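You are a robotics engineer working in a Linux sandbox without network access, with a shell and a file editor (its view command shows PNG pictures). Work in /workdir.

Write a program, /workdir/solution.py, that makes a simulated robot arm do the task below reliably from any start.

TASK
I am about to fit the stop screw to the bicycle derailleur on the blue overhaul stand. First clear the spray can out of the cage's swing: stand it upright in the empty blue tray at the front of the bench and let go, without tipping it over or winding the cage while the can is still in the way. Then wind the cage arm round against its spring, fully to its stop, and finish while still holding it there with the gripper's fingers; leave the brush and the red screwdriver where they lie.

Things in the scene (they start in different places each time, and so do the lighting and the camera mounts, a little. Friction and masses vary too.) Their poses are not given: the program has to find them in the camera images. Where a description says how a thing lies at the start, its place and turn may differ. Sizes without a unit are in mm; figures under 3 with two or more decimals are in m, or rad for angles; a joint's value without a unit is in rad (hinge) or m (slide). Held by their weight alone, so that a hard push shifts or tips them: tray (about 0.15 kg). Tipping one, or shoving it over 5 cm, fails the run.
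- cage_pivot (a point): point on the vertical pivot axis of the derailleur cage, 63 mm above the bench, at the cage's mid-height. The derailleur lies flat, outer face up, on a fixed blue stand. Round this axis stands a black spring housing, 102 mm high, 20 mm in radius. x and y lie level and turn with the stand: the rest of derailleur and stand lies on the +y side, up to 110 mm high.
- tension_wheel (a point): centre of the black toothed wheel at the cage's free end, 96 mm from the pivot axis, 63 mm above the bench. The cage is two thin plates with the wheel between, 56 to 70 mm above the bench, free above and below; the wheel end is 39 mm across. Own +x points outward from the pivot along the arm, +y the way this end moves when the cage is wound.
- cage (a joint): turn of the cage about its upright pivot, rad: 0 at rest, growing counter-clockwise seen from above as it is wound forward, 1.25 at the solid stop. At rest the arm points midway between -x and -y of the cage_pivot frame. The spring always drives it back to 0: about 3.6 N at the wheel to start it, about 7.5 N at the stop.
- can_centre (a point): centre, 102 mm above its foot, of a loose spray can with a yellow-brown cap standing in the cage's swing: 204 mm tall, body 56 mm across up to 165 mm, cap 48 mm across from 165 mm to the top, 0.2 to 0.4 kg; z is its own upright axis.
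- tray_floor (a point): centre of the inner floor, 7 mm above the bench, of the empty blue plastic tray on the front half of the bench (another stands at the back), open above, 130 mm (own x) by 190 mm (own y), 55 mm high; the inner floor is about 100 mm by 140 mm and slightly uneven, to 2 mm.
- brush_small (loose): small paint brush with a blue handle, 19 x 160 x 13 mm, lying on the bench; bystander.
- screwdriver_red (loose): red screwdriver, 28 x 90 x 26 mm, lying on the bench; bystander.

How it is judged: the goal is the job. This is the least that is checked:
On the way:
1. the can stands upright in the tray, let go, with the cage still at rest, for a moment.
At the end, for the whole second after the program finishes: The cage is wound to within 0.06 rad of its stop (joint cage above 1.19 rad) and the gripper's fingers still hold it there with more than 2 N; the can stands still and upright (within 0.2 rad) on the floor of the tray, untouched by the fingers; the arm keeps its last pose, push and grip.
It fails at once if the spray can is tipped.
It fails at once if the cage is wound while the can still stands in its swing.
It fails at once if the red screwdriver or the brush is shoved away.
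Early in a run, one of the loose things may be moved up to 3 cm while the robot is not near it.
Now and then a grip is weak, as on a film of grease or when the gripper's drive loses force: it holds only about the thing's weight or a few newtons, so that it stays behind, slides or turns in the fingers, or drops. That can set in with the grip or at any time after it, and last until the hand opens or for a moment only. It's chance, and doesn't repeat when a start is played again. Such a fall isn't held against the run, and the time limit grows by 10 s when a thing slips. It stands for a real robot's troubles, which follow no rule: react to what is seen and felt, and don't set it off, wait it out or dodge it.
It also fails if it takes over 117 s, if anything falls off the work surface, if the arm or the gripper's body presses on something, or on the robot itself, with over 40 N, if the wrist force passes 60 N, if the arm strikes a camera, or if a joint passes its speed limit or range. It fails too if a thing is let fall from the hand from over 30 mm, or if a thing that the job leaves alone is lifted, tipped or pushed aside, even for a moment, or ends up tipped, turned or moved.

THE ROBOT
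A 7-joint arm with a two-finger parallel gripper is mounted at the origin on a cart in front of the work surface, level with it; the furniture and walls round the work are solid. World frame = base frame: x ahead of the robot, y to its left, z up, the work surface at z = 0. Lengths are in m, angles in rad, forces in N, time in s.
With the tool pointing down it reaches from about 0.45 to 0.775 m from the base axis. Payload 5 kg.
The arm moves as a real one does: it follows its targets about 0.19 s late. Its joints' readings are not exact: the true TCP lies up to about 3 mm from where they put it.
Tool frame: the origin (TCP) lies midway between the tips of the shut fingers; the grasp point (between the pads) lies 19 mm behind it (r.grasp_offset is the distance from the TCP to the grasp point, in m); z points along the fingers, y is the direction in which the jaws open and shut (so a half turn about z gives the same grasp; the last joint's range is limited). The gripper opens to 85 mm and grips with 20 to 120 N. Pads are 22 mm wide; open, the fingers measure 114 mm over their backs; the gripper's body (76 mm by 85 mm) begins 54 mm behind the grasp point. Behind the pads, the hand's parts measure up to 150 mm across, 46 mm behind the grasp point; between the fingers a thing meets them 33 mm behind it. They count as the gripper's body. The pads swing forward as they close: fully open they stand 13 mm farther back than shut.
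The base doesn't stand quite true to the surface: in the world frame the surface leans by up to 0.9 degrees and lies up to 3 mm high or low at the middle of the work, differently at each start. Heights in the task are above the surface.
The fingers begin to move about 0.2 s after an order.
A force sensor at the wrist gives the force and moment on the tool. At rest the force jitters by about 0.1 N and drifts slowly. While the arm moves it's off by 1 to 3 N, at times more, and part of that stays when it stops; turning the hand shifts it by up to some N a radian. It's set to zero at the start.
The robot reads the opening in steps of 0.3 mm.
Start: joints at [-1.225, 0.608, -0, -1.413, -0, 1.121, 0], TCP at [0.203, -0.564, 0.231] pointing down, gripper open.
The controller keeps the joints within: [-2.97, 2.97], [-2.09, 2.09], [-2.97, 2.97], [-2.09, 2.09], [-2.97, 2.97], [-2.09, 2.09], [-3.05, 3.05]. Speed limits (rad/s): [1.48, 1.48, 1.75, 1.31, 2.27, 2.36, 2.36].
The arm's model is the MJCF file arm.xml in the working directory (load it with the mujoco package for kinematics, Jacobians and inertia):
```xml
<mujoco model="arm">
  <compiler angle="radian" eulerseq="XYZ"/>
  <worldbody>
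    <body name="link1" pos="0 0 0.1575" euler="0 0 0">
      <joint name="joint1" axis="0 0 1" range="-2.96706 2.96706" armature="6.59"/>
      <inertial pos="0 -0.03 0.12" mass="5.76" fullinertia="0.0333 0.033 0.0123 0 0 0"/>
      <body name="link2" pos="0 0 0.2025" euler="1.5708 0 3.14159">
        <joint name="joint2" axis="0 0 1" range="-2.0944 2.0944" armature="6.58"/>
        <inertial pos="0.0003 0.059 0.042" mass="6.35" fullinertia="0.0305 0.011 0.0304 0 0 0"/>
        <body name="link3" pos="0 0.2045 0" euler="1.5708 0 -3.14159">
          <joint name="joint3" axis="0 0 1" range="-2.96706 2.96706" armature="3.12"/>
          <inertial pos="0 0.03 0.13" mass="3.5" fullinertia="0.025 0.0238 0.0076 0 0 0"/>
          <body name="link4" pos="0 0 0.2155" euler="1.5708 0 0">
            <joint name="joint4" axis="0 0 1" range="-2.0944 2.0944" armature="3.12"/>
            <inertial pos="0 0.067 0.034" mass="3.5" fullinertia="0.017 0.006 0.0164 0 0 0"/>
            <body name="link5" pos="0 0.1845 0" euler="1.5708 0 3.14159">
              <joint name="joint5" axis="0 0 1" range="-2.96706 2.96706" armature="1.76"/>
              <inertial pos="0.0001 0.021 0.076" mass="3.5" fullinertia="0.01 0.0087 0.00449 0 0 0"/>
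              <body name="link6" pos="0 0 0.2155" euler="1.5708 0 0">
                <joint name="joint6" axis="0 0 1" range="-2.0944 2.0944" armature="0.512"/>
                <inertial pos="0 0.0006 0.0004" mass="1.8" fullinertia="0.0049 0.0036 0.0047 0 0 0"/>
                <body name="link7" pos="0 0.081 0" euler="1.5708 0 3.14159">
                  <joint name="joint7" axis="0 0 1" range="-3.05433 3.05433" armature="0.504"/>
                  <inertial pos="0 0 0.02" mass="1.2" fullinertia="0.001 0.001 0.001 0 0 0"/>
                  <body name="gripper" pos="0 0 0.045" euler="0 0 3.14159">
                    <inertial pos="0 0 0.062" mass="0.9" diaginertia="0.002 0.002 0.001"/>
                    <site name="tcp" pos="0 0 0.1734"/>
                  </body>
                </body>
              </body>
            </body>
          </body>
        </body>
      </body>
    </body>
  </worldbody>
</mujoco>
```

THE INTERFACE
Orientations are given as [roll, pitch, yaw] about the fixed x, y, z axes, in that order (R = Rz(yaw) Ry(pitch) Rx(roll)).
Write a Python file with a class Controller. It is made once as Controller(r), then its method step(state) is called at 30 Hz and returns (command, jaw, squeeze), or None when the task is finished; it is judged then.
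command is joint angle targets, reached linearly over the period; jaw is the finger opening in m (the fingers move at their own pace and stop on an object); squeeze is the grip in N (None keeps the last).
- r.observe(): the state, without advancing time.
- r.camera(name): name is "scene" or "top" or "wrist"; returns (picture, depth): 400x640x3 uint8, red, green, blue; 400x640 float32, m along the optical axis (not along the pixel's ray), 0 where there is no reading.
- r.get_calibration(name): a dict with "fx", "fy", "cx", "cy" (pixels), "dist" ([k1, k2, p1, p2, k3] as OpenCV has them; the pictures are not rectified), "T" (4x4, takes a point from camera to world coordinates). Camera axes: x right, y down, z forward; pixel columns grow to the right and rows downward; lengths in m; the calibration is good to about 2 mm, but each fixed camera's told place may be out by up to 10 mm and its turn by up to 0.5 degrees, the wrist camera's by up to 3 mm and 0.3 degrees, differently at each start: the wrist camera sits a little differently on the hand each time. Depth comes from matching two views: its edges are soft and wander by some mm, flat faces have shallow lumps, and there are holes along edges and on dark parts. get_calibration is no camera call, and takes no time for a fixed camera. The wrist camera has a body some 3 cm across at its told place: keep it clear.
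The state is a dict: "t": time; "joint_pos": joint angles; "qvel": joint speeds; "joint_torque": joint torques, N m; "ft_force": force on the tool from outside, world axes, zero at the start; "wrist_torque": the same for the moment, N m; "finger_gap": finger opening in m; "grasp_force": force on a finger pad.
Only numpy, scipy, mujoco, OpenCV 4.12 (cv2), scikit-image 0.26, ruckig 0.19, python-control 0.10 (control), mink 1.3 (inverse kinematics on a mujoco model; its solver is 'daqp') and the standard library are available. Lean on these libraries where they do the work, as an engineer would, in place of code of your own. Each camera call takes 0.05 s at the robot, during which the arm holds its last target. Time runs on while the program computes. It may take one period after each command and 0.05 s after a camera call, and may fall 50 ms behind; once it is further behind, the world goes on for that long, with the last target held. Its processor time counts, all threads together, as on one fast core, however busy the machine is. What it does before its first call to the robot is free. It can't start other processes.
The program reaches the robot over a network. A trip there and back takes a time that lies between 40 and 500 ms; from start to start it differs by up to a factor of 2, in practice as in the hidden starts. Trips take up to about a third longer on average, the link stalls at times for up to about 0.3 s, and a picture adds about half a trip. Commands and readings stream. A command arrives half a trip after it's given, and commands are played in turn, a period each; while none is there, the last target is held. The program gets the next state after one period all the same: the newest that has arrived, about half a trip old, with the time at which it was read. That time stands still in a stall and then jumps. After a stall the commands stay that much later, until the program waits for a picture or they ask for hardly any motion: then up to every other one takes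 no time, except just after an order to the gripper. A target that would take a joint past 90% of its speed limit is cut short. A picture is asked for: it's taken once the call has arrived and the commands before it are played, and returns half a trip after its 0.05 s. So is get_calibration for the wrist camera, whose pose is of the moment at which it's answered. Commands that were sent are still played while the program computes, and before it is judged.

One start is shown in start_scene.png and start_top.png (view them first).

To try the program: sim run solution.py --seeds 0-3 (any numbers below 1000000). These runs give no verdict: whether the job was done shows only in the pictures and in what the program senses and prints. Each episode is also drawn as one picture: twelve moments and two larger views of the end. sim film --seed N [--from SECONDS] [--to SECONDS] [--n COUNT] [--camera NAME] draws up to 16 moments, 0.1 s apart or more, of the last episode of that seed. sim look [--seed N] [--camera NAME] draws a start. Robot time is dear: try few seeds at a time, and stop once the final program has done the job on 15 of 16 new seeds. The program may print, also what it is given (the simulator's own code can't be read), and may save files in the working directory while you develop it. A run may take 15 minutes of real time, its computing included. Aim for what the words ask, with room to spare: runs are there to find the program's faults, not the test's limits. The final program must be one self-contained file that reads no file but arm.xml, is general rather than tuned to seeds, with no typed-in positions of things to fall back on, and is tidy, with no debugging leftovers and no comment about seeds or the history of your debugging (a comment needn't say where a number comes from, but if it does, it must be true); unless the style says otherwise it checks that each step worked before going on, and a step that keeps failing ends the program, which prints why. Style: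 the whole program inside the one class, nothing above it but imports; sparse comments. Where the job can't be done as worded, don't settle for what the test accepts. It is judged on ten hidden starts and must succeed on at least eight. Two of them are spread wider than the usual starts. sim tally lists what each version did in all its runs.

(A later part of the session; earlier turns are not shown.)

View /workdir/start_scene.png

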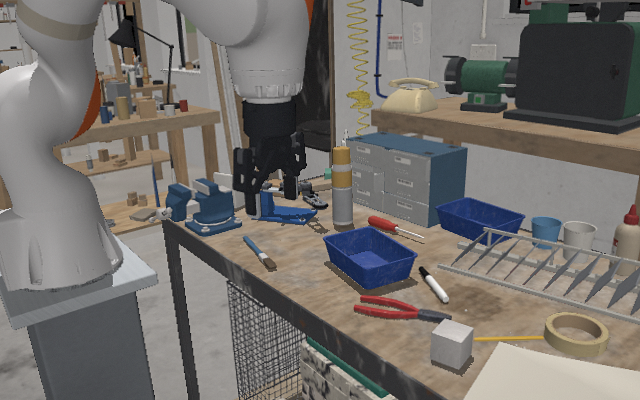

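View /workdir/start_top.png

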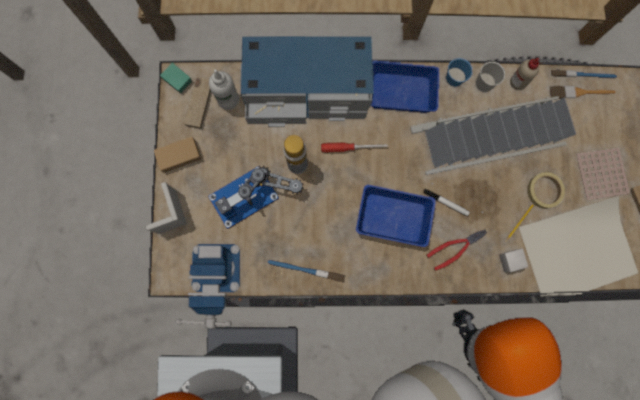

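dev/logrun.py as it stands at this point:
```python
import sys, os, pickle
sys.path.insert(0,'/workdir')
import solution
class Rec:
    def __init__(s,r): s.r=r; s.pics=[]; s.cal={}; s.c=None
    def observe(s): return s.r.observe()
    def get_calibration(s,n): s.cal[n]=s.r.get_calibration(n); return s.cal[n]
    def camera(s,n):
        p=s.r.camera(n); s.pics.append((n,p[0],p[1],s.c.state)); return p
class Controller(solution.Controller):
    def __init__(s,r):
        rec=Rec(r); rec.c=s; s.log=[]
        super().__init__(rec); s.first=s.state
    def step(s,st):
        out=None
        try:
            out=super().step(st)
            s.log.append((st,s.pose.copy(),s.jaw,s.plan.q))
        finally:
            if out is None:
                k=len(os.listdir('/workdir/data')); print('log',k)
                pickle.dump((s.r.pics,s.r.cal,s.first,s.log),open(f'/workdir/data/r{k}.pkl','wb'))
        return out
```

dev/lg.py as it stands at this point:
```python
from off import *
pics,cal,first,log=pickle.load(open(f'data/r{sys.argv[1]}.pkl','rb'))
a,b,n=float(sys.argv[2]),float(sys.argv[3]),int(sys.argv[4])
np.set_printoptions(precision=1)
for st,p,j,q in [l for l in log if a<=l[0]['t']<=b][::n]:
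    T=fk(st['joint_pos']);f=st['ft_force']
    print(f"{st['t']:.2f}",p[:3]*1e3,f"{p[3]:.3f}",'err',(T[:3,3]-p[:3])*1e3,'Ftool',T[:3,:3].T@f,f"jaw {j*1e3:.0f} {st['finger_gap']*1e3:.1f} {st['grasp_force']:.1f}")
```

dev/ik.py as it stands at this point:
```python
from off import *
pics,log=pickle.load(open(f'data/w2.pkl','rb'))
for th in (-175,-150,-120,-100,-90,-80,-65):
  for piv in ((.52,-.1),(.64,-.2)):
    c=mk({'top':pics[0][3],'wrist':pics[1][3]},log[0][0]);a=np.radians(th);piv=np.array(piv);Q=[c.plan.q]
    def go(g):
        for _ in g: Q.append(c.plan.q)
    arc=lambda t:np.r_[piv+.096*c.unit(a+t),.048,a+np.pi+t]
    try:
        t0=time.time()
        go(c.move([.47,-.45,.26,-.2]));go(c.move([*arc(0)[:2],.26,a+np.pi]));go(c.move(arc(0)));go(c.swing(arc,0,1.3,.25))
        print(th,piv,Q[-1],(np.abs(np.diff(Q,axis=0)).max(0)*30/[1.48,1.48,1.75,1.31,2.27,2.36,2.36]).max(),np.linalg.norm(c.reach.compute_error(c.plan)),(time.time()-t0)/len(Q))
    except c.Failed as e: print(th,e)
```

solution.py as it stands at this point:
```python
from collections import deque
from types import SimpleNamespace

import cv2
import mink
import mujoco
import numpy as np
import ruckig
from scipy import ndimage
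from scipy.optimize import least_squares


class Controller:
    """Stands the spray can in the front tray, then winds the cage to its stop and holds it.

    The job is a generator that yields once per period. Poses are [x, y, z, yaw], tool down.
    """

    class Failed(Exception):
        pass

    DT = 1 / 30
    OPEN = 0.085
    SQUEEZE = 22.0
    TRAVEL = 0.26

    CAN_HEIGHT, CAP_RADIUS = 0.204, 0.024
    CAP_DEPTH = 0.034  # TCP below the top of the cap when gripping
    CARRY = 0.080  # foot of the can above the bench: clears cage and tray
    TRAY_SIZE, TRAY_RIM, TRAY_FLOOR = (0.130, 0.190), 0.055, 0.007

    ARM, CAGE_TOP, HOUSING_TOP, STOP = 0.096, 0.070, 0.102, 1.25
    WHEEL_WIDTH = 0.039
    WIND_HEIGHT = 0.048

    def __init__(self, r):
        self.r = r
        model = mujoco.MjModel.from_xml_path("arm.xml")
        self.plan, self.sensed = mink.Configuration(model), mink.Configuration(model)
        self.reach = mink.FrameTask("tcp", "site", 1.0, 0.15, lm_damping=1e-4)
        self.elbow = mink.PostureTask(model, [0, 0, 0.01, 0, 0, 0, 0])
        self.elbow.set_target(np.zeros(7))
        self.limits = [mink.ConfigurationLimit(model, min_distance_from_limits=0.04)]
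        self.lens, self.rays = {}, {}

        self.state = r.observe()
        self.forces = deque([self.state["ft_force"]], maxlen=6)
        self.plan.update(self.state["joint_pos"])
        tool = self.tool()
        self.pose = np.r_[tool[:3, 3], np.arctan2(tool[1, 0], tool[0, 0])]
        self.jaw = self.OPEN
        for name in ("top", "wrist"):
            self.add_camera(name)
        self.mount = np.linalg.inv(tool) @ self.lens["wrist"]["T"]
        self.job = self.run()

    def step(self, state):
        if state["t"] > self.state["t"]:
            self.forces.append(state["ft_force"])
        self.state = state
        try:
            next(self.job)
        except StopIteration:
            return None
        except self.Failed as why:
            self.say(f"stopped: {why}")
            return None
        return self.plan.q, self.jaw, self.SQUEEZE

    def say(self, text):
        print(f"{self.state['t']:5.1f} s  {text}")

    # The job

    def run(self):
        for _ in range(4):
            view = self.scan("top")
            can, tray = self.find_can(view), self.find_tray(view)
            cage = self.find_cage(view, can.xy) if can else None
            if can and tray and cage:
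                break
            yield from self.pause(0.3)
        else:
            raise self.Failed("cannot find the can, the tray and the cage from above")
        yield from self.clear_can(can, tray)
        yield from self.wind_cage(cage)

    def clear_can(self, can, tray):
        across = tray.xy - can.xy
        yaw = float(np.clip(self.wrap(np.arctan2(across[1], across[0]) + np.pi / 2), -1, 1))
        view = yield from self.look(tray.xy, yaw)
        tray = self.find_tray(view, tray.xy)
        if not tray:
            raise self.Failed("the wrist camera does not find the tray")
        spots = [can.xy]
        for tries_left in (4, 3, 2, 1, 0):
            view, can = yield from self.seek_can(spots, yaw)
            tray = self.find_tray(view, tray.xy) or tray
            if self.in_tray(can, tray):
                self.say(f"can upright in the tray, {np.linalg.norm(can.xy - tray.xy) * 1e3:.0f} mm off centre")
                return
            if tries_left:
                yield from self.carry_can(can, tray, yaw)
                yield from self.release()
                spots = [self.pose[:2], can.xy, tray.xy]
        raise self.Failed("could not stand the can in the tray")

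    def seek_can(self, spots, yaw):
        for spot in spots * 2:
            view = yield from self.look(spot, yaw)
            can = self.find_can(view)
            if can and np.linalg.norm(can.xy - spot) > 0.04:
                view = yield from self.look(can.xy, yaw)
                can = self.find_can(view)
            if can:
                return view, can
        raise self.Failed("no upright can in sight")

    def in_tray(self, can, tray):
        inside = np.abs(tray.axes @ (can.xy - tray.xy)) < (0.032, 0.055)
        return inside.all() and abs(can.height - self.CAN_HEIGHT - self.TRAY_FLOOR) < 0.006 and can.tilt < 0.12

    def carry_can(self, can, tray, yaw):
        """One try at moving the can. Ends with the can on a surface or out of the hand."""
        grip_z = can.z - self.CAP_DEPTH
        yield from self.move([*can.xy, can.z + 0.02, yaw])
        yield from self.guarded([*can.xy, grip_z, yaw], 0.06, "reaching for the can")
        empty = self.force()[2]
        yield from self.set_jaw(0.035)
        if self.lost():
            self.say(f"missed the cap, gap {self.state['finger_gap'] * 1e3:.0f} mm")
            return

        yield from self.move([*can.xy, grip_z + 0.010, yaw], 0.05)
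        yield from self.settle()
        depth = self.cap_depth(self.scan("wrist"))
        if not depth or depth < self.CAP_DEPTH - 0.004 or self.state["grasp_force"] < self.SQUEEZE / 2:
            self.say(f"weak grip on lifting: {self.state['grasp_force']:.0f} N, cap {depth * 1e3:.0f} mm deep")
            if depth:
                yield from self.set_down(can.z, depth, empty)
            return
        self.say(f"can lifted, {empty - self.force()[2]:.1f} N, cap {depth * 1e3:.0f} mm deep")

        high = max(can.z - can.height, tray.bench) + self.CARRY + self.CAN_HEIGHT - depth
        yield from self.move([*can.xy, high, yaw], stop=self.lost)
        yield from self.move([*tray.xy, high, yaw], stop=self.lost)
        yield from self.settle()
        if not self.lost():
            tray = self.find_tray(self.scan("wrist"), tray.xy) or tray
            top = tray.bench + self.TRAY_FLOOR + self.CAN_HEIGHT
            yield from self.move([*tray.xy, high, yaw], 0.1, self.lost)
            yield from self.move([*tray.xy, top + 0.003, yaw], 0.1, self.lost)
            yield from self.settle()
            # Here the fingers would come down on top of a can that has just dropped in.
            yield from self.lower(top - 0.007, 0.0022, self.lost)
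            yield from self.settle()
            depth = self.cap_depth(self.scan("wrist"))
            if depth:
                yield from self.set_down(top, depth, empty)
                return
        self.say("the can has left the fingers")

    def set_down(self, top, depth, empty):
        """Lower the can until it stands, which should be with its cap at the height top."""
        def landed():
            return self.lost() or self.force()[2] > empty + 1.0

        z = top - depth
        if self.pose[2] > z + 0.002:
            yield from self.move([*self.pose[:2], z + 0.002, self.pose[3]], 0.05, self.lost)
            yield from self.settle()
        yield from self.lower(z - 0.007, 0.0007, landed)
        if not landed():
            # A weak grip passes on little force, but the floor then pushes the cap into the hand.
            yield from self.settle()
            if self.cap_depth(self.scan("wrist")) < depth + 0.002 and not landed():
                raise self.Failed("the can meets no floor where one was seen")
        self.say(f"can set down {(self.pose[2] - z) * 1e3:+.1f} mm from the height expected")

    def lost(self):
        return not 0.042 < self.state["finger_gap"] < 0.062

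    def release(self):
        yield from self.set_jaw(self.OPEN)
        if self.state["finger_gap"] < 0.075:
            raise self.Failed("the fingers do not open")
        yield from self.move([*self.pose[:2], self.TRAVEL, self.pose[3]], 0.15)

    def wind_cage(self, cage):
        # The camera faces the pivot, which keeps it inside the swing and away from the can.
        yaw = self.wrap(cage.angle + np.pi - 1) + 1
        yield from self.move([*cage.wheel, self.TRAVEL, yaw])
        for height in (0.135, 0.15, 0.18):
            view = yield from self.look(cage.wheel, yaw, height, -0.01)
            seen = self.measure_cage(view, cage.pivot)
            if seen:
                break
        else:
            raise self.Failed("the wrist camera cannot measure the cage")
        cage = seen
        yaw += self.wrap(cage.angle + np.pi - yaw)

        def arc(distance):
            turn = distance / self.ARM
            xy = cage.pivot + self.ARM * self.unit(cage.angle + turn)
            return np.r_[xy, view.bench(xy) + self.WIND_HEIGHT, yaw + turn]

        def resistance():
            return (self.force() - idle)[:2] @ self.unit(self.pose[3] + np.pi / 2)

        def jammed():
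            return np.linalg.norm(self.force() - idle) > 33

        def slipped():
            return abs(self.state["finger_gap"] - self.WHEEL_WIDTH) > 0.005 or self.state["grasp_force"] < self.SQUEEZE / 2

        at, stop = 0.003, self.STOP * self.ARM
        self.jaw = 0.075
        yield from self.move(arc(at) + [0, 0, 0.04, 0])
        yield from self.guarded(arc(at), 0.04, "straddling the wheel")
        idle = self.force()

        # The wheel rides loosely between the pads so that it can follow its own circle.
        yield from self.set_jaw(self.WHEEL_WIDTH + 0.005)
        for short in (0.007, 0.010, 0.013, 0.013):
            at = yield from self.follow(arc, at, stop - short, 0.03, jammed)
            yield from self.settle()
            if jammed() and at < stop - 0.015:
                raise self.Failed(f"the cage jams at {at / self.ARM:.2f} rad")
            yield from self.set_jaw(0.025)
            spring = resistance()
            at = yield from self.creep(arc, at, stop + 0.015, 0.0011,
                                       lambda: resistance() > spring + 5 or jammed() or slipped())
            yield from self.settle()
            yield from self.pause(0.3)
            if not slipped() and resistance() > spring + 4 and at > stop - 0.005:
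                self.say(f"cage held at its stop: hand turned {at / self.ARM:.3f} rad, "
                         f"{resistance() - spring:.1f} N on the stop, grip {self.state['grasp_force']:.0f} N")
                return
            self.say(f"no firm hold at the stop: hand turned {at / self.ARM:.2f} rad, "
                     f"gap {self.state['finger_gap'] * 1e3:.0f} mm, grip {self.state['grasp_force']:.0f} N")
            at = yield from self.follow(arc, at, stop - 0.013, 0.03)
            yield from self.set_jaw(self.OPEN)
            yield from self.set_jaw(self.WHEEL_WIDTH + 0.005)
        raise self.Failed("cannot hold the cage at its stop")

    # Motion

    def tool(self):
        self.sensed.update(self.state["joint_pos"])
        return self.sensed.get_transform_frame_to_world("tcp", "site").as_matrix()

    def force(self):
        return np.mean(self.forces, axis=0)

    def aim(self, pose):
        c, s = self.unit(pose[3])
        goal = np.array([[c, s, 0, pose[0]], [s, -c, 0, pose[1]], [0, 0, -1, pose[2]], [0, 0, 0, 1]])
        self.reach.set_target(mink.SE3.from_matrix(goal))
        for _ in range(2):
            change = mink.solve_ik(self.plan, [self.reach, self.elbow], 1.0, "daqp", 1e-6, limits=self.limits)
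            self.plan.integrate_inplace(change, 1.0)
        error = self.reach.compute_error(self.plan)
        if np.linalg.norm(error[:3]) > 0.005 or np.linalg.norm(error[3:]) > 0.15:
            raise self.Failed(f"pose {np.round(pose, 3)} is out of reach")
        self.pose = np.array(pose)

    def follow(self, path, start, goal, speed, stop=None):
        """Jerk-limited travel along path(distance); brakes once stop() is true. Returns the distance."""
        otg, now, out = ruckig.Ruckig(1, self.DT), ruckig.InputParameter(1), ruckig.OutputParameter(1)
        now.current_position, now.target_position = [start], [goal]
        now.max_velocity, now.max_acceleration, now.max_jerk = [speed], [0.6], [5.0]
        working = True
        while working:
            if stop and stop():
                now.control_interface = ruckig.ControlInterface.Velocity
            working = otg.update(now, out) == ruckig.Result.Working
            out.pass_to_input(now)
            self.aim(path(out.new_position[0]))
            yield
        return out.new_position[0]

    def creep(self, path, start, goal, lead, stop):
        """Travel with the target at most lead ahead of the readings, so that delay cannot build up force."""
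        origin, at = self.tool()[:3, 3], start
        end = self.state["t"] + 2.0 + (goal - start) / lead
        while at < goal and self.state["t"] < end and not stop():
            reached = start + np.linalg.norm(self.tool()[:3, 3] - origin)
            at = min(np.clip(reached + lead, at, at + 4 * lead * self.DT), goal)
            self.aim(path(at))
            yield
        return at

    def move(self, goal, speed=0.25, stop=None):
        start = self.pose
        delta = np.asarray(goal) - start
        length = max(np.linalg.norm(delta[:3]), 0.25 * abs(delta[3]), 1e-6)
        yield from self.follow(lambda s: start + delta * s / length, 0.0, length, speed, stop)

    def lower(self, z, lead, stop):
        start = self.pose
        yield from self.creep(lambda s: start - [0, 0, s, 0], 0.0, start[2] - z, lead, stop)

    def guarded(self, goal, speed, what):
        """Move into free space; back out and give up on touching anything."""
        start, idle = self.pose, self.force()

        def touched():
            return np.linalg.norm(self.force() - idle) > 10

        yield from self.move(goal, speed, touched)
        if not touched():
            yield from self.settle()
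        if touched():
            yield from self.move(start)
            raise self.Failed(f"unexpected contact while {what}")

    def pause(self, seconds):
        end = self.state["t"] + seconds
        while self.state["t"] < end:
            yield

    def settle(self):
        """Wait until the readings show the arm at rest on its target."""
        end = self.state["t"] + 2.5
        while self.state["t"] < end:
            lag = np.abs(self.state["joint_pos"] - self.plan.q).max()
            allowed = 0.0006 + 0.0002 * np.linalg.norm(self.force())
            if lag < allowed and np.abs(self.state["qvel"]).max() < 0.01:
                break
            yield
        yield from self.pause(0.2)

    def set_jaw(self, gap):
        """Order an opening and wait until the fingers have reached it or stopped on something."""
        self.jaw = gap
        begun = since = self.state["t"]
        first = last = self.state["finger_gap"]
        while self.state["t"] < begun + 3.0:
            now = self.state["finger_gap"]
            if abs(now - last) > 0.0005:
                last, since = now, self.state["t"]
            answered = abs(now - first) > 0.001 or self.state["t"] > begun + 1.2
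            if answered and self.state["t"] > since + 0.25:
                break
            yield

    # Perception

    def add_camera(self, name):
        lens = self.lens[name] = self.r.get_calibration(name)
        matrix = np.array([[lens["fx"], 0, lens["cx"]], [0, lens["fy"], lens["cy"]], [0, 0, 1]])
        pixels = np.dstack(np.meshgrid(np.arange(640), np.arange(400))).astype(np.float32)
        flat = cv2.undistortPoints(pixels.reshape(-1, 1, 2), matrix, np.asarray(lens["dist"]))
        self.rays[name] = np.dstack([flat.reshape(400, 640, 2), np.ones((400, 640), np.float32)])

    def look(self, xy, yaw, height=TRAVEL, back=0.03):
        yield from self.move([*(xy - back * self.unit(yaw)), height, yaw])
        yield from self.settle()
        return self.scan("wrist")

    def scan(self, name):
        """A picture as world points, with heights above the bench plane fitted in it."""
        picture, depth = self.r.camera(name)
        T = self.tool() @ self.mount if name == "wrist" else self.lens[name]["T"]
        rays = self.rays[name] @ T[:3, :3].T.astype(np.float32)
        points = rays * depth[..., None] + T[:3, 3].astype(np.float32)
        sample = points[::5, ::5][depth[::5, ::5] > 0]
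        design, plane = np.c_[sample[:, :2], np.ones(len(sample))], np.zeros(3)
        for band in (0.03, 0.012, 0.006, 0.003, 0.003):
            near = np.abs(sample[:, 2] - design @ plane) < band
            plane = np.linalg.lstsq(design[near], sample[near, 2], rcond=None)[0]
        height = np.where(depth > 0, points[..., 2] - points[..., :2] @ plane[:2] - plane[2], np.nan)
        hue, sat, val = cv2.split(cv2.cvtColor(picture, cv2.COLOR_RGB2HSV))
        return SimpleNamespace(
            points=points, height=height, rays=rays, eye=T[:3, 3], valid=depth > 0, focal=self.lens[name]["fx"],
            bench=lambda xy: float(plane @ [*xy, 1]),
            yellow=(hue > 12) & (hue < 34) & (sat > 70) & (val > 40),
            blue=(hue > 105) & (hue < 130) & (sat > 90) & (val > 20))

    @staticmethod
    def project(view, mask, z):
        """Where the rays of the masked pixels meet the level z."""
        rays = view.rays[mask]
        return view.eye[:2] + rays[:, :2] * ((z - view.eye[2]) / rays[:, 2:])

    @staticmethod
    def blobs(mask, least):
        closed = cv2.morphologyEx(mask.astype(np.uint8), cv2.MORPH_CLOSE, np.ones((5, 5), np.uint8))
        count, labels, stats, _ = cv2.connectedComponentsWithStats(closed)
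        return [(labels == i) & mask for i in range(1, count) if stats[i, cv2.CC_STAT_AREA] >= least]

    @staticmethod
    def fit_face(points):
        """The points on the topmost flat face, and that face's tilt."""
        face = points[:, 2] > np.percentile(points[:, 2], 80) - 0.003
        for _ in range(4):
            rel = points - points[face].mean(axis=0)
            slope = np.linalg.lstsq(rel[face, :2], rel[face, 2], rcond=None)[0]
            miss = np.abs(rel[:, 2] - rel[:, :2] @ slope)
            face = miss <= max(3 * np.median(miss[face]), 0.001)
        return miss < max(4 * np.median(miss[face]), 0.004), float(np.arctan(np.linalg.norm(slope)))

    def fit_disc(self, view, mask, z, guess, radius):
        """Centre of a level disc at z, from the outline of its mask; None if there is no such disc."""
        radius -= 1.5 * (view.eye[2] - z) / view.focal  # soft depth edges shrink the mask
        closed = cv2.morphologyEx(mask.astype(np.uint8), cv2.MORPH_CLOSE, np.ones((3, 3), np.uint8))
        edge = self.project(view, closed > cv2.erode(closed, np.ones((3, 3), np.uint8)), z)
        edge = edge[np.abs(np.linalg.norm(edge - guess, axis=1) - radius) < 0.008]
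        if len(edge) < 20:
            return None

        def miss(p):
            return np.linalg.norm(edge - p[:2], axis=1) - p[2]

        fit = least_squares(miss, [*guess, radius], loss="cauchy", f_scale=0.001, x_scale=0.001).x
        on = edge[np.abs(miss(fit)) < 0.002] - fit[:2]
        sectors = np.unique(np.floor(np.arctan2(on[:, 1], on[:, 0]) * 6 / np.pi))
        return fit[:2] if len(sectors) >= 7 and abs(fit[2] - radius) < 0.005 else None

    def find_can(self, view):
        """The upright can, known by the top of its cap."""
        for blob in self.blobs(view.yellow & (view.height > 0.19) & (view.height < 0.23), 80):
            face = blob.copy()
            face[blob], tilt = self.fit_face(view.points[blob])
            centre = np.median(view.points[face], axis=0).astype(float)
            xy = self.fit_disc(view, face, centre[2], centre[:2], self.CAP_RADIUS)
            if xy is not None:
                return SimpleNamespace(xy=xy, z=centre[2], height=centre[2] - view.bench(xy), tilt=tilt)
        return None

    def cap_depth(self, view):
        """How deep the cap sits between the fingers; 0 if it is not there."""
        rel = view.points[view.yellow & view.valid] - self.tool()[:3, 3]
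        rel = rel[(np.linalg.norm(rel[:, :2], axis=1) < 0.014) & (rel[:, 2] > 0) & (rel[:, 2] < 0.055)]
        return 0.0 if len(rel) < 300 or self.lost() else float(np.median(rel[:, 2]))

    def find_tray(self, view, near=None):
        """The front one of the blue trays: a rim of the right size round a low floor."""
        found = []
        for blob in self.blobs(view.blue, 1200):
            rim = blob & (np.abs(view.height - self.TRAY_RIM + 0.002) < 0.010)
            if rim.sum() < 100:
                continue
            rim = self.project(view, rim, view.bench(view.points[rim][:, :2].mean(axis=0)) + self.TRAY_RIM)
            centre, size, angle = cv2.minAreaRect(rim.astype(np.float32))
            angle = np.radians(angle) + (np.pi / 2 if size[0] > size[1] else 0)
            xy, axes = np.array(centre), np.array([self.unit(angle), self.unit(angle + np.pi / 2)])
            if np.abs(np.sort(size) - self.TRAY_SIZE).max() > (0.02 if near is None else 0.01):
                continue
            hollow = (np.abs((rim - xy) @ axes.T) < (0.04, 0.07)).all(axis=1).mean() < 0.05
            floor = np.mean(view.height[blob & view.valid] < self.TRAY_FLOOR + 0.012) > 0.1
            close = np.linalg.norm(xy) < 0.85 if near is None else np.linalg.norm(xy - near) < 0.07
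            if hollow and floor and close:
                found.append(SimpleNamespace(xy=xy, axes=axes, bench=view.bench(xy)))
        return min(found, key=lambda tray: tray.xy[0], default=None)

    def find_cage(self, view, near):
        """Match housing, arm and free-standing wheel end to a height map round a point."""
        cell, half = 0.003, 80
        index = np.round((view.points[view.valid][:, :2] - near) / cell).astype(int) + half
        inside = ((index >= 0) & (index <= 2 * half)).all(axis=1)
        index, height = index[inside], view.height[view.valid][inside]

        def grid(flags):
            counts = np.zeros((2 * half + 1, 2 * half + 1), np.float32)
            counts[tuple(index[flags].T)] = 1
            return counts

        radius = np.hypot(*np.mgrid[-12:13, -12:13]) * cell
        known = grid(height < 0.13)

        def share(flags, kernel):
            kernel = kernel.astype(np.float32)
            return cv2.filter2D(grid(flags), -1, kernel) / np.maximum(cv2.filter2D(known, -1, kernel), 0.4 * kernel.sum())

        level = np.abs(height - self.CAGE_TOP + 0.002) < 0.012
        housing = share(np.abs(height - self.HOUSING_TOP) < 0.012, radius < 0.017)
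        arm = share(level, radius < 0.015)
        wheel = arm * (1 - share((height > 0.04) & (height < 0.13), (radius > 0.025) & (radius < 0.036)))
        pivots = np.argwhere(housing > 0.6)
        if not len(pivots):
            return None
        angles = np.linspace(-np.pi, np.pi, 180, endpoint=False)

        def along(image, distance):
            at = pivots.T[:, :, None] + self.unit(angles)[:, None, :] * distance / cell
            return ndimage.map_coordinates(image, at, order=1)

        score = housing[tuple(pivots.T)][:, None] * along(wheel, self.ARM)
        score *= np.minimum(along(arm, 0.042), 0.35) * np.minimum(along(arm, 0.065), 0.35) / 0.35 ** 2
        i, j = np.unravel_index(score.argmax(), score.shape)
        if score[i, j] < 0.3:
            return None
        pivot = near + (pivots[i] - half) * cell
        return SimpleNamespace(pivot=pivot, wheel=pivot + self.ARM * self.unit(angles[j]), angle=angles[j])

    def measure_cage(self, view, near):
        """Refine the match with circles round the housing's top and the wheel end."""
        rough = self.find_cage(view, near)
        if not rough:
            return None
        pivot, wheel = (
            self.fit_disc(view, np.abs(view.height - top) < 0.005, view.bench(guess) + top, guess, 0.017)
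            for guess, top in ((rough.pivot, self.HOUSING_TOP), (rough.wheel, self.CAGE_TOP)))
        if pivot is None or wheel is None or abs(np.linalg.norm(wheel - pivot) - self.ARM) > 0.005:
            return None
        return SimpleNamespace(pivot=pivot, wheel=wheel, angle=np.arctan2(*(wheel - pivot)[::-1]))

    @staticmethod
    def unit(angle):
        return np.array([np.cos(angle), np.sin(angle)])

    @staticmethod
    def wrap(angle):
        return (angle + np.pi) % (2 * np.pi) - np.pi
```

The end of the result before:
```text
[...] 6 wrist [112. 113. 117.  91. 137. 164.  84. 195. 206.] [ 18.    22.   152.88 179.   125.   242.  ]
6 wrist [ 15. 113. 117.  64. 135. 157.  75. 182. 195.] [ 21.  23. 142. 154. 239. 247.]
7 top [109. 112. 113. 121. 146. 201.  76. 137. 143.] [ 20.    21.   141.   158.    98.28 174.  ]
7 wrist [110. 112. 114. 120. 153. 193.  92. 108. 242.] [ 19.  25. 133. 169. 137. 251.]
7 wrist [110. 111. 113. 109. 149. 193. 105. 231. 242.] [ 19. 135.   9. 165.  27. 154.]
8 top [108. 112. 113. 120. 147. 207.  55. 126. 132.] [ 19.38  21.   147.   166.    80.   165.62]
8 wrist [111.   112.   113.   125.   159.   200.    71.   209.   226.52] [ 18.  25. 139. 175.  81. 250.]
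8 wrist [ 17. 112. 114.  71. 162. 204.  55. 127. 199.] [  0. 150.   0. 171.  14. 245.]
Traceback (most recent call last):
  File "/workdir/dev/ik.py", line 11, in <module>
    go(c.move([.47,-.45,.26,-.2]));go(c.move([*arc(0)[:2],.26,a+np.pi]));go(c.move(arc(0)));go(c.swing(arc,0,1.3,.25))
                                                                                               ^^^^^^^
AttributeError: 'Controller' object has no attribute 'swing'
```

```bash
cd /workdir/dev; sed -i 's/c.swing(arc,0,1.3,.25)/c.follow(lambda s:arc(s\/.096),0,.125,.03)/; s/((.52,-.1),(.64,-.2))/((.46,-.08),(.66,-.2))/; s/np.linalg.norm(c.reach.compute_error(c.plan)),(time.time()-t0)\/len(Q)/c.reach.compute_error(c.plan)/' ik.py; python ik.py; cd ..; sim run dev/logrun.py --seeds 4-7
```

```text
-175 pose [ 0.364 -0.088  0.202  0.087] is out of reach
-175 [ 0.66 -0.2 ] [-0.4296  1.0716  0.     -1.0627 -0.      1.0073 -1.8189] 0.2797550566384223 [-0.  0.  0.  0.  0.  0.]
-150 pose [ 0.377 -0.128  0.094  0.524] is out of reach
-150 [ 0.66 -0.2 ] [-0.4045  1.166   0.     -0.866   0.      1.1096 -2.2302] 0.2797550566384223 [-0.  0.  0.  0.  0.  0.]
-120 [ 0.46 -0.08] [-0.2742  0.7818  0.     -1.6784 -0.      0.6815 -2.6235] 0.5156004282044967 [-0. -0.  0.  0.  0.  0.]
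-120 [ 0.66 -0.2 ] [-0.3534  1.2641  0.     -0.6626  0.      1.2149 -2.7027] 0.3136020535600429 [-0.  0.  0.  0.  0.  0.]
-100 [ 0.46 -0.08] [-0.2181  0.8002  0.     -1.6383 -0.      0.7031 -2.9164] 0.36505707105507895 [ 0. -0.  0.  0.  0.  0.]
-100 [ 0.66 -0.2 ] [-0.3124  1.3001  0.     -0.5883  0.      1.2532 -3.0107] 0.34003776518291345 [-0. -0.  0.  0.  0.  0.]
-90 [ 0.46 -0.08] [-0.2279  0.805   0.0557 -1.6298 -0.0625  0.7086 -3.0143] 0.34639990015117916 [-0.     -0.     -0.     -0.0005  0.0001 -0.0003]
-90 [ 0.66 -0.2 ] [-0.4186  1.3266  0.4691 -0.5955 -0.4815  1.2774 -3.0143] 0.49363040618854326 [-0.0003 -0.0002 -0.     -0.0053  0.0047 -0.0077]
-80 [ 0.46 -0.08] [-0.3191  0.8177  0.2284 -1.6298 -0.2555  0.7232 -3.0143] 0.34974380349572975 [-0.     -0.0001 -0.     -0.0021  0.0003 -0.0013]
-80 [ 0.66 -0.2 ] [-0.5207  1.3932  0.9353 -0.6579 -0.9655  1.3343 -3.0143] 0.4936218778224423 [-0.0014 -0.0008 -0.     -0.0161  0.0193 -0.0211]
-65 [ 0.46 -0.08] [-0.4601  0.8626  0.4968 -1.646  -0.5509  0.7745 -3.0143] 0.3525544712769711 [-0.     -0.0001 -0.0001 -0.0048  0.0007 -0.003 ]
-65 pose [ 0.756 -0.199  0.048  3.15 ] is out of reach
seed 4: ran (58.25 s, 0.14 s of it while the program computed)
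  peaks (forces smoothed over 0.04 s; joint_speed as a share of its limit): {'wrist_N': 25.74, 'joint_speed': 0.61}
  printed:
     13.7 s  can lifted, 3.5 N, cap 34 mm deep
     30.6 s  can set down -2.3 mm from the height expected
     34.5 s  can upright in the tray, 9 mm off centre
     56.5 s  cage held at its stop: hand turned 1.266 rad, 10.0 N on the stop, grip 26 N
    log 9
seed 5: ran (61.28 s, 0.05 s of it while the program computed)
  peaks (forces smoothed over 0.04 s; joint_speed as a share of its limit): {'wrist_N': 24.01, 'joint_speed': 0.29}
  printed:
     12.1 s  weak grip on lifting: 18 N, cap 24 mm deep
     13.2 s  can set down -0.5 mm from the height expected
     22.5 s  can lifted, 3.2 N, cap 34 mm deep
     36.4 s  can set down -1.3 mm from the height expected
     40.2 s  can upright in the tray, 9 mm off centre
     59.6 s  cage held at its stop: hand turned 1.259 rad, 11.1 N on the stop, grip 26 N
    log 11
seed 6: ran (68.59 s, 0.05 s of it while the program computed)
  peaks (forces smoothed over 0.04 s; joint_speed as a share of its limit): {'wrist_N': 23.66, 'joint_speed': 0.36}
  printed:
     13.5 s  weak grip on lifting: 22 N, cap 24 mm deep
     15.1 s  can set down -0.3 mm from the height expected
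     25.2 s  can lifted, 3.3 N, cap 34 mm deep
     40.7 s  can set down -0.6 mm from the height expected
     44.6 s  can upright in the tray, 9 mm off centre
     66.8 s  cage held at its stop: hand turned 1.274 rad, 10.0 N on the stop, grip 26 N
    log 12
seed 7: ran (62.04 s, 0.28 s of it while the program computed)
  peaks (forces smoothed over 0.04 s; joint_speed as a share of its limit): {'wrist_N': 24.0, 'joint_speed': 0.65}
  printed:
     14.8 s  can lifted, 2.6 N, cap 34 mm deep
     32.1 s  can set down -1.7 mm from the height expected
     36.0 s  can upright in the tray, 7 mm off centre
     60.2 s  cage held at its stop: hand turned 1.285 rad, 9.8 N on the stop, grip 26 N
    log 10
seed 4 drawn, picture: /workdir/pics/film_13_4.png
seed 5 drawn, picture: /workdir/pics/film_13_5.png
seed 6 drawn, picture: /workdir/pics/film_13_6.png
seed 7 drawn, picture: /workdir/pics/film_13_7.png
4 run
```

```bash
cd /workdir; cat > dev/inject_t.py <<'E'
import sys, os
sys.path[:0]=['/workdir','/workdir/dev']
import numpy as np, logrun
PHASE='@P@'
class Controller(logrun.Controller):
    left=None; p0=None; top=False
    def step(s,st):
        out=super().step(st)
        if out is None: return None
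        if s.left is None:
            hold=abs(s.jaw-.035)<1e-6
            if hold and s.p0 is None: s.p0=s.pose.copy()
            if hold:
                d=np.linalg.norm(s.pose[:2]-s.p0[:2]);dz=s.pose[2]-s.p0[2]
                if {'lift':dz>.015,'rim':d>.03,'hover':d>.14,'down':d>.12 and dz<.06}.get(PHASE): s.left=9
            if PHASE=='cage' and abs(s.jaw-.025)<1e-6 and st['grasp_force']>15: s.left=40
            if s.left: print('inject',st['t'])
        if s.left:
            s.left-=1
            return out[0],(.075 if PHASE=='cage' else .053),out[2]
        return out
E
for p in lift rim hover down cage; do sed "s/@P@/$p/" dev/inject_t.py > dev/inj_$p.py; done
sim run dev/inj_lift.py --seeds 8; sim run dev/inj_rim.py --seeds 9; sim run dev/inj_down.py --seeds 10
```

```text
seed 8: ran (67.71 s)
  peaks (forces smoothed over 0.04 s; joint_speed as a share of its limit): {'wrist_N': 22.15, 'joint_speed': 0.35}
  printed:
     12.2 s  can lifted, 3.9 N, cap 34 mm deep
    inject 12.9083
     15.4 s  the can has left the fingers
     26.4 s  can lifted, 4.0 N, cap 34 mm deep
     40.7 s  can set down -2.3 mm from the height expected
     44.4 s  can upright in the tray, 8 mm off centre
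     66.1 s  cage held at its stop: hand turned 1.292 rad, 9.7 N on the stop, grip 26 N
    log 13
seed 8 drawn, picture: /workdir/pics/film_14_8.png
1 run
seed 9: ran (80.07 s, 0.05 s of it while the program computed)
  peaks (forces smoothed over 0.04 s; joint_speed as a share of its limit): {'wrist_N': 22.47, 'joint_speed': 0.29}
  printed:
     13.9 s  can lifted, 2.6 N, cap 34 mm deep
    inject 15.975
     18.4 s  the can has left the fingers
     34.7 s  can lifted, 2.6 N, cap 34 mm deep
     51.5 s  can set down -1.2 mm from the height expected
     55.4 s  can upright in the tray, 7 mm off centre
     78.3 s  cage held at its stop: hand turned 1.264 rad, 9.3 N on the stop, grip 26 N
    log 14
seed 9 drawn, picture: /workdir/pics/film_15_9.png
1 run
seed 10: ran (23.41 s)
  peaks (forces smoothed over 0.04 s; joint_speed as a share of its limit): {'wrist_N': 5.94, 'joint_speed': 0.37}
  printed:
     13.3 s  can lifted, 2.4 N, cap 34 mm deep
    inject 18.7083
     20.3 s  the can has left the fingers
     21.6 s  stopped: the fingers do not open
    log 15
seed 10 drawn, picture: /workdir/pics/film_16_10.png
1 run
```

```bash
cd /workdir/dev; python lg.py 15 18.4 23 3; python lg.py 14 15.5 20 4; cd ..; sim film --seed 9 --from 15.6 --to 18.6 --n 12
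```

```text
18.43 [ 499.8 -430.8  252.2] -0.070 err [0.9 1.9 0.7] Ftool [0.5 1.3 2.4] jaw 35 45.9 22.8
18.52 [ 499.8 -430.8  246.8] -0.070 err [0.9 1.9 6.1] Ftool [0.4 1.3 2.6] jaw 35 45.9 22.8
18.66 [ 499.8 -430.8  237.4] -0.070 err [ 0.9  1.9 15.6] Ftool [0.5 1.4 2.4] jaw 35 45.9 22.8
18.74 [ 499.8 -430.8  227.4] -0.070 err [ 0.9  1.9 25.5] Ftool [0.6 1.2 2.5] jaw 35 45.9 22.8
18.85 [ 499.8 -430.8  219.3] -0.070 err [ 0.8  1.7 33.6] Ftool [0.6 0.9 2.7] jaw 35 45.9 22.8
18.98 [ 499.8 -430.8  216.3] -0.070 err [ 0.3  0.8 36.6] Ftool [0.3 1.2 2.7] jaw 35 45.9 22.8
19.05 [ 499.8 -430.8  216.2] -0.070 err [ 0.1  0.4 36.7] Ftool [0.4 1.2 2.4] jaw 35 45.9 22.8
19.12 [ 499.8 -430.8  216.2] -0.070 err [ 0.   0.2 36.4] Ftool [0.4 1.1 2.1] jaw 35 45.9 22.8
19.24 [ 499.8 -430.8  216.2] -0.070 err [-0.   0.  33.6] Ftool [0.6 1.5 1.3] jaw 35 45.9 22.9
19.33 [ 499.8 -430.8  216.2] -0.070 err [ 0.  0. 28.] Ftool [0.4 1.2 2.2] jaw 35 45.9 22.8
19.43 [ 499.8 -430.8  216.2] -0.070 err [ 0.  -0.1 19.8] Ftool [0.6 1.1 1.6] jaw 35 45.9 22.8
19.53 [ 499.8 -430.8  216.2] -0.070 err [ 0.  -0.  11.2] Ftool [-0.   1.3  0.1] jaw 35 52.1 0.0
19.68 [ 499.8 -430.8  216.2] -0.070 err [0.  0.  3.4] Ftool [0.2 1.  0.5] jaw 35 53.1 0.0
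19.77 [ 499.8 -430.8  216.2] -0.070 err [-0.   0.1  1.3] Ftool [0.4 1.2 0.3] jaw 35 53.1 0.0
19.87 [ 499.8 -430.8  216.2] -0.070 err [0.  0.  0.5] Ftool [0.6 1.4 0. ] jaw 35 41.1 0.0
19.96 [ 499.8 -430.8  216.2] -0.070 err [ 0.  -0.   0.3] Ftool [0.4 1.5 0.1] jaw 35 35.2 0.0
20.03 [ 499.8 -430.8  216.2] -0.070 err [0.  0.  0.1] Ftool [ 0.4  1.4 -0. ] jaw 35 34.8 0.0
20.18 [ 499.8 -430.8  216.2] -0.070 err [-0.  0. -0.] Ftool [0.4 1.3 0. ] jaw 35 34.8 0.0
20.23 [ 499.8 -430.8  216.2] -0.070 err [-0.1 -0.   0. ] Ftool [0.6 1.4 0. ] jaw 35 34.8 0.0
20.27 [ 499.8 -430.8  216.2] -0.070 err [0. 0. 0.] Ftool [ 0.6  1.2 -0.2] jaw 35 34.8 0.0
21.15 [ 499.8 -430.8  216.2] -0.070 err [0. 0. 0.] Ftool [0.4 1.3 0.1] jaw 85 34.8 0.0
21.25 [ 499.8 -430.8  216.2] -0.070 err [ 0. -0.  0.] Ftool [0.3 1.4 0. ] jaw 85 34.8 0.0
21.40 [ 499.8 -430.8  216.2] -0.070 err [-0. -0. -0.] Ftool [0.4 1.3 0.1] jaw 85 34.8 0.0
21.49 [ 499.8 -430.8  216.2] -0.070 err [ 0. -0.  0.] Ftool [ 0.4  1.3 -0.1] jaw 85 34.8 0.0
15.50 [ 594.  -170.3  252.2] -0.457 err [ -0.1  -0.  -71.9] Ftool [-0.7 -0.6  3.3] jaw 35 46.2 22.9
15.67 [ 593.9 -170.5  252.3] -0.457 err [  0.    0.3 -65.4] Ftool [-0.8 -0.9  2.4] jaw 35 46.2 22.9
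15.79 [ 591.5 -176.   252.3] -0.457 err [  2.3   5.8 -55.8] Ftool [-0.5 -0.4  3.6] jaw 35 46.2 22.9
15.91 [ 585.  -191.2  252.3] -0.457 err [  9.1  20.9 -40.2] Ftool [-0.6 -0.1  3. ] jaw 35 46.2 22.9
16.06 [ 574.2 -216.1  252.3] -0.457 err [ 20.   45.7 -18.9] Ftool [-0.8 -0.7  1.4] jaw 35 46.2 22.9
16.19 [ 561.1 -246.4  252.3] -0.457 err [33.1 76.1 -6.7] Ftool [-0.9 -0.9  1.8] jaw 35 46.2 22.9
16.31 [ 547.8 -277.   252.3] -0.457 err [ 46.2 106.5  -2.3] Ftool [-0.8 -1.1  2.1] jaw 35 46.2 22.9
16.46 [ 534.6 -307.6  252.3] -0.457 err [ 58.3 134.6  -0.6] Ftool [-0.9 -2.3  2.5] jaw 35 46.2 22.9
16.55 [ 521.3 -338.1  252.3] -0.457 err [ 69.2 159.9  -0.3] Ftool [-0.2 -1.8  2.7] jaw 35 46.2 22.9
16.66 [ 508.1 -368.7  252.3] -0.457 err [ 77.5 178.7  -0.2] Ftool [-0.4 -2.2  2.1] jaw 35 46.2 22.9
16.84 [ 495.4 -397.9  252.3] -0.457 err [ 76.3 175.1  -0. ] Ftool [-0.5 -1.2 -0.3] jaw 35 53.1 0.0
16.95 [ 486.3 -418.9  252.3] -0.457 err [ 75.4 172.7   0. ] Ftool [-1.4 -0.8  1.1] jaw 35 53.1 0.0
17.09 [ 481.5 -430.1  252.3] -0.457 err [ 66.5 151.9   0. ] Ftool [-0.1 -0.5  0.8] jaw 35 45.9 0.0
17.23 [ 480.4 -432.5  252.3] -0.457 err [ 54.4 123.8   0.1] Ftool [-1.2 -0.2 -0. ] jaw 35 34.8 0.0
17.38 [ 480.4 -432.5  252.3] -0.457 err [38.7 87.6  0. ] Ftool [-0.9 -0.3  0.6] jaw 35 34.8 0.0
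17.52 [ 480.4 -432.5  252.3] -0.457 err [25.9 58.3  0. ] Ftool [-0.4  0.3  0.7] jaw 35 34.8 0.0
17.65 [ 480.4 -432.5  252.3] -0.457 err [15.  33.5  0. ] Ftool [-0.3  0.4  0. ] jaw 35 34.8 0.0
17.74 [ 480.4 -432.5  252.3] -0.457 err [ 8.9 19.8 -0. ] Ftool [-0.3  0.5  0.1] jaw 35 34.8 0.0
17.92 [ 480.4 -432.5  252.3] -0.457 err [ 2.1  4.8 -0. ] Ftool [-0.8  0.5  0.1] jaw 35 34.8 0.0
18.05 [ 480.4 -432.5  252.3] -0.457 err [ 0.6  1.3 -0. ] Ftool [-0.4 -0.4 -0.1] jaw 35 34.8 0.0
18.18 [ 480.4 -432.5  252.3] -0.457 err [0.1 0.3 0. ] Ftool [-0.6 -0.9 -0.1] jaw 35 34.8 0.0
18.31 [ 480.4 -432.5  252.3] -0.457 err [ 0.1  0.1 -0. ] Ftool [-0.6 -0.9 -0.1] jaw 35 34.8 0.0
18.43 [ 480.4 -432.5  252.3] -0.457 err [-0.  0.  0.] Ftool [-0.8 -0.8  0.1] jaw 85 34.8 0.0
18.58 [ 480.4 -432.5  252.3] -0.457 err [0. 0. 0.] Ftool [-0.7 -0.9  0.1] jaw 85 34.8 0.0
18.69 [ 480.4 -432.5  252.3] -0.457 err [-0.  0. -0.] Ftool [-0.7 -0.8  0. ] jaw 85 34.8 0.0
18.75 [ 480.4 -432.5  252.3] -0.457 err [-0.  0.  0.] Ftool [-0.6 -1.   0.1] jaw 85 34.8 0.0
18.93 [ 480.4 -432.5  252.3] -0.457 err [0. 0. 0.] Ftool [-0.6 -0.9  0. ] jaw 85 34.8 0.0
19.07 [ 480.4 -432.5  252.3] -0.457 err [ 0.  0. -0.] Ftool [-0.7 -0.8  0.1] jaw 85 34.8 0.0
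19.22 [ 480.4 -432.5  252.3] -0.457 err [ 0.  0. -0.] Ftool [-0.4 -1.   0. ] jaw 85 44.5 0.0
19.35 [ 480.4 -432.5  252.3] -0.457 err [ 0.  0. -0.] Ftool [-0.7 -0.8  0.1] jaw 85 64.2 0.0
19.42 [ 480.4 -432.5  252.3] -0.457 err [0. 0. 0.] Ftool [-0.4 -1.   0.1] jaw 85 73.5 0.0
19.65 [ 480.4 -432.5  252.3] -0.457 err [-0. -0.  0.] Ftool [-0.6 -0.8  0.4] jaw 85 84.9 0.0
19.80 [ 480.4 -432.5  252.4] -0.457 err [-0.  0. -0.] Ftool [-0.6 -0.8 -0.1] jaw 85 84.9 0.0
19.91 [ 480.4 -432.5  255.5] -0.457 err [ 0.  -0.  -3.1] Ftool [-0.4 -0.8  0. ] jaw 85 84.9 0.0
picture: /workdir/pics/part_0_9.png
```

```bash
cd /workdir; python - <<'E'
s=open('solution.py').read()
def rep(a,b,new):
    global s
    i=s.index(a);j=s.index(b,i);s=s[:i]+new+s[j:]
def sub(a,b):
    global s
    assert s.count(a)==1,a
    s=s.replace(a,b)
rep("    def set_jaw(","    # Perception",'''    def set_jaw(self, gap):
        """Order an opening and wait until the fingers have reached it or closed on something."""
        self.jaw = gap
        yield
        begun = since = self.state["t"]
        first = last = self.state["finger_gap"]
        while self.state["t"] < begun + 3.5:
            now = self.state["finger_gap"]
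            if abs(now - last) > 0.0005:
                last, since = now, self.state["t"]
            ended = abs(now - gap) < 0.0015 or gap < now < first - 0.001
            if ended and self.state["t"] > since + 0.2:
                break
            yield

''')
sub('''        otg, now, out = ruckig''','''        speed = min(speed, self.top_speed(path, start, goal))
        otg, now, out = ruckig''')
sub('''    def follow(self''','''    def top_speed(self, path, start, goal):
        """The speed along the path that keeps every joint well under its limit."""
        pose, joints = self.pose, []
        here = self.plan.q
        try:
            for distance in np.linspace(start, goal, 16):
                self.aim(path(distance))
                joints.append(self.plan.q)
        finally:
            self.pose = pose
            self.plan.update(here)
        slowest = (np.abs(np.diff(joints, axis=0)) / self.JOINT_SPEEDS).max()
        return 0.7 * (abs(goal - start) / 15 + 1e-4) / (slowest + 1e-6)

    def follow(self''')
sub('''    TRAVEL = 0.26
''','''    TRAVEL = 0.26
    JOINT_SPEEDS = (1.48, 1.48, 1.75, 1.31, 2.27, 2.36, 2.36)
''')
sub("WIND_HEIGHT = 0.048","WIND_HEIGHT = 0.045")
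sub("(0.032, 0.055)","(0.028, 0.050)")
sub("            if xy is not None:\n","            if xy is not None and np.linalg.norm(xy) < 0.85:\n")
sub('''            yield from self.set_jaw(self.OPEN)
            yield from self.set_jaw(self.WHEEL''','''            yield from self.set_jaw(self.OPEN)
            yield from self.settle()
            yield from self.set_jaw(self.WHEEL''')
open('solution.py','w').write(s)
E
(cd dev; python ik.py | cut -c1-120); sim run dev/inj_down.py --seeds 10; sim run dev/inj_cage.py --seeds 11; sim run dev/inj_hover.py --seeds 12
```

View /workdir/pics/part_0_9.png

```text
-175 pose [ 0.364 -0.088  0.203  0.087] is out of reach
-175 [ 0.66 -0.2 ] [-0.4296  1.0716  0.     -1.0627 -0.      1.0073 -1.8189] 0.2797550566384223 [-0.  0.  0.  0.  0.  0.
-150 pose [ 0.377 -0.128  0.09   0.524] is out of reach
-150 [ 0.66 -0.2 ] [-0.4045  1.166   0.     -0.866   0.      1.1096 -2.2302] 0.2797550566384223 [-0.  0.  0.  0.  0.  0.
-120 [ 0.46 -0.08] [-0.2742  0.7818  0.     -1.6784 -0.      0.6815 -2.6235] 0.5156004282044967 [-0. -0.  0.  0.  0.  0.
-120 [ 0.66 -0.2 ] [-0.3534  1.2641  0.     -0.6626  0.      1.2149 -2.7027] 0.3136020535600429 [-0.  0.  0.  0.  0.  0.
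-100 [ 0.46 -0.08] [-0.2181  0.8002  0.     -1.6383 -0.      0.7031 -2.9164] 0.36505707105507895 [ 0. -0.  0.  0.  0.  0
-100 [ 0.66 -0.2 ] [-0.3124  1.3001  0.     -0.5883  0.      1.2532 -3.0107] 0.34003776518291345 [-0. -0.  0.  0.  0.  0
-90 [ 0.46 -0.08] [-0.2279  0.805   0.0557 -1.6298 -0.0625  0.7086 -3.0143] 0.34639990015117916 [-0.     -0.     -0.    
-90 [ 0.66 -0.2 ] [-0.4186  1.3266  0.4691 -0.5955 -0.4815  1.2774 -3.0143] 0.49363040618854326 [-0.0003 -0.0002 -0.    
-80 [ 0.46 -0.08] [-0.3191  0.8177  0.2284 -1.6298 -0.2555  0.7232 -3.0143] 0.34974380349572975 [-0.     -0.0001 -0.    
-80 [ 0.66 -0.2 ] [-0.5207  1.3932  0.9353 -0.6579 -0.9655  1.3343 -3.0143] 0.4936218778224423 [-0.0014 -0.0008 -0.     
-65 [ 0.46 -0.08] [-0.4601  0.8626  0.4968 -1.646  -0.5509  0.7745 -3.0143] 0.3525544712769711 [-0.     -0.0001 -0.0001 
-65 pose [ 0.756 -0.201  0.048  3.136] is out of reach
seed 10: ran (41.98 s, 0.05 s of it while the program computed)
  peaks (forces smoothed over 0.04 s; joint_speed as a share of its limit): {'wrist_N': 5.88, 'joint_speed': 0.38}
  printed:
     13.3 s  can lifted, 2.4 N, cap 34 mm deep
    inject 18.6583
     20.3 s  the can has left the fingers
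     39.6 s  stopped: no upright can in sight
    log 16
seed 10 drawn, picture: /workdir/pics/film_17_10.png
1 run
seed 11: ran (65.55 s, 0.29 s of it while the program computed)
  peaks (forces smoothed over 0.04 s; joint_speed as a share of its limit): {'wrist_N': 23.3, 'joint_speed': 0.51}
  printed:
     13.2 s  can lifted, 3.9 N, cap 34 mm deep
     28.9 s  can set down -2.3 mm from the height expected
     32.6 s  can upright in the tray, 7 mm off centre
    inject 47.0583
     48.8 s  no firm hold at the stop: hand turned 1.19 rad, gap 75 mm, grip 3 N
     63.8 s  cage held at its stop: hand turned 1.294 rad, 9.9 N on the stop, grip 26 N
    log 17
seed 11 drawn, picture: /workdir/pics/film_18_11.png
1 run
seed 12: ran (31.57 s, 0.06 s of it while the program computed)
  peaks (forces smoothed over 0.04 s; joint_speed as a share of its limit): {'wrist_N': 6.27, 'joint_speed': 0.29}
  printed:
     11.9 s  can lifted, 3.4 N, cap 34 mm deep
    inject 14.1667
     15.3 s  the can has left the fingers
     29.6 s  stopped: no upright can in sight
    log 18
seed 12 drawn, picture: /workdir/pics/film_19_12.png
1 run
```

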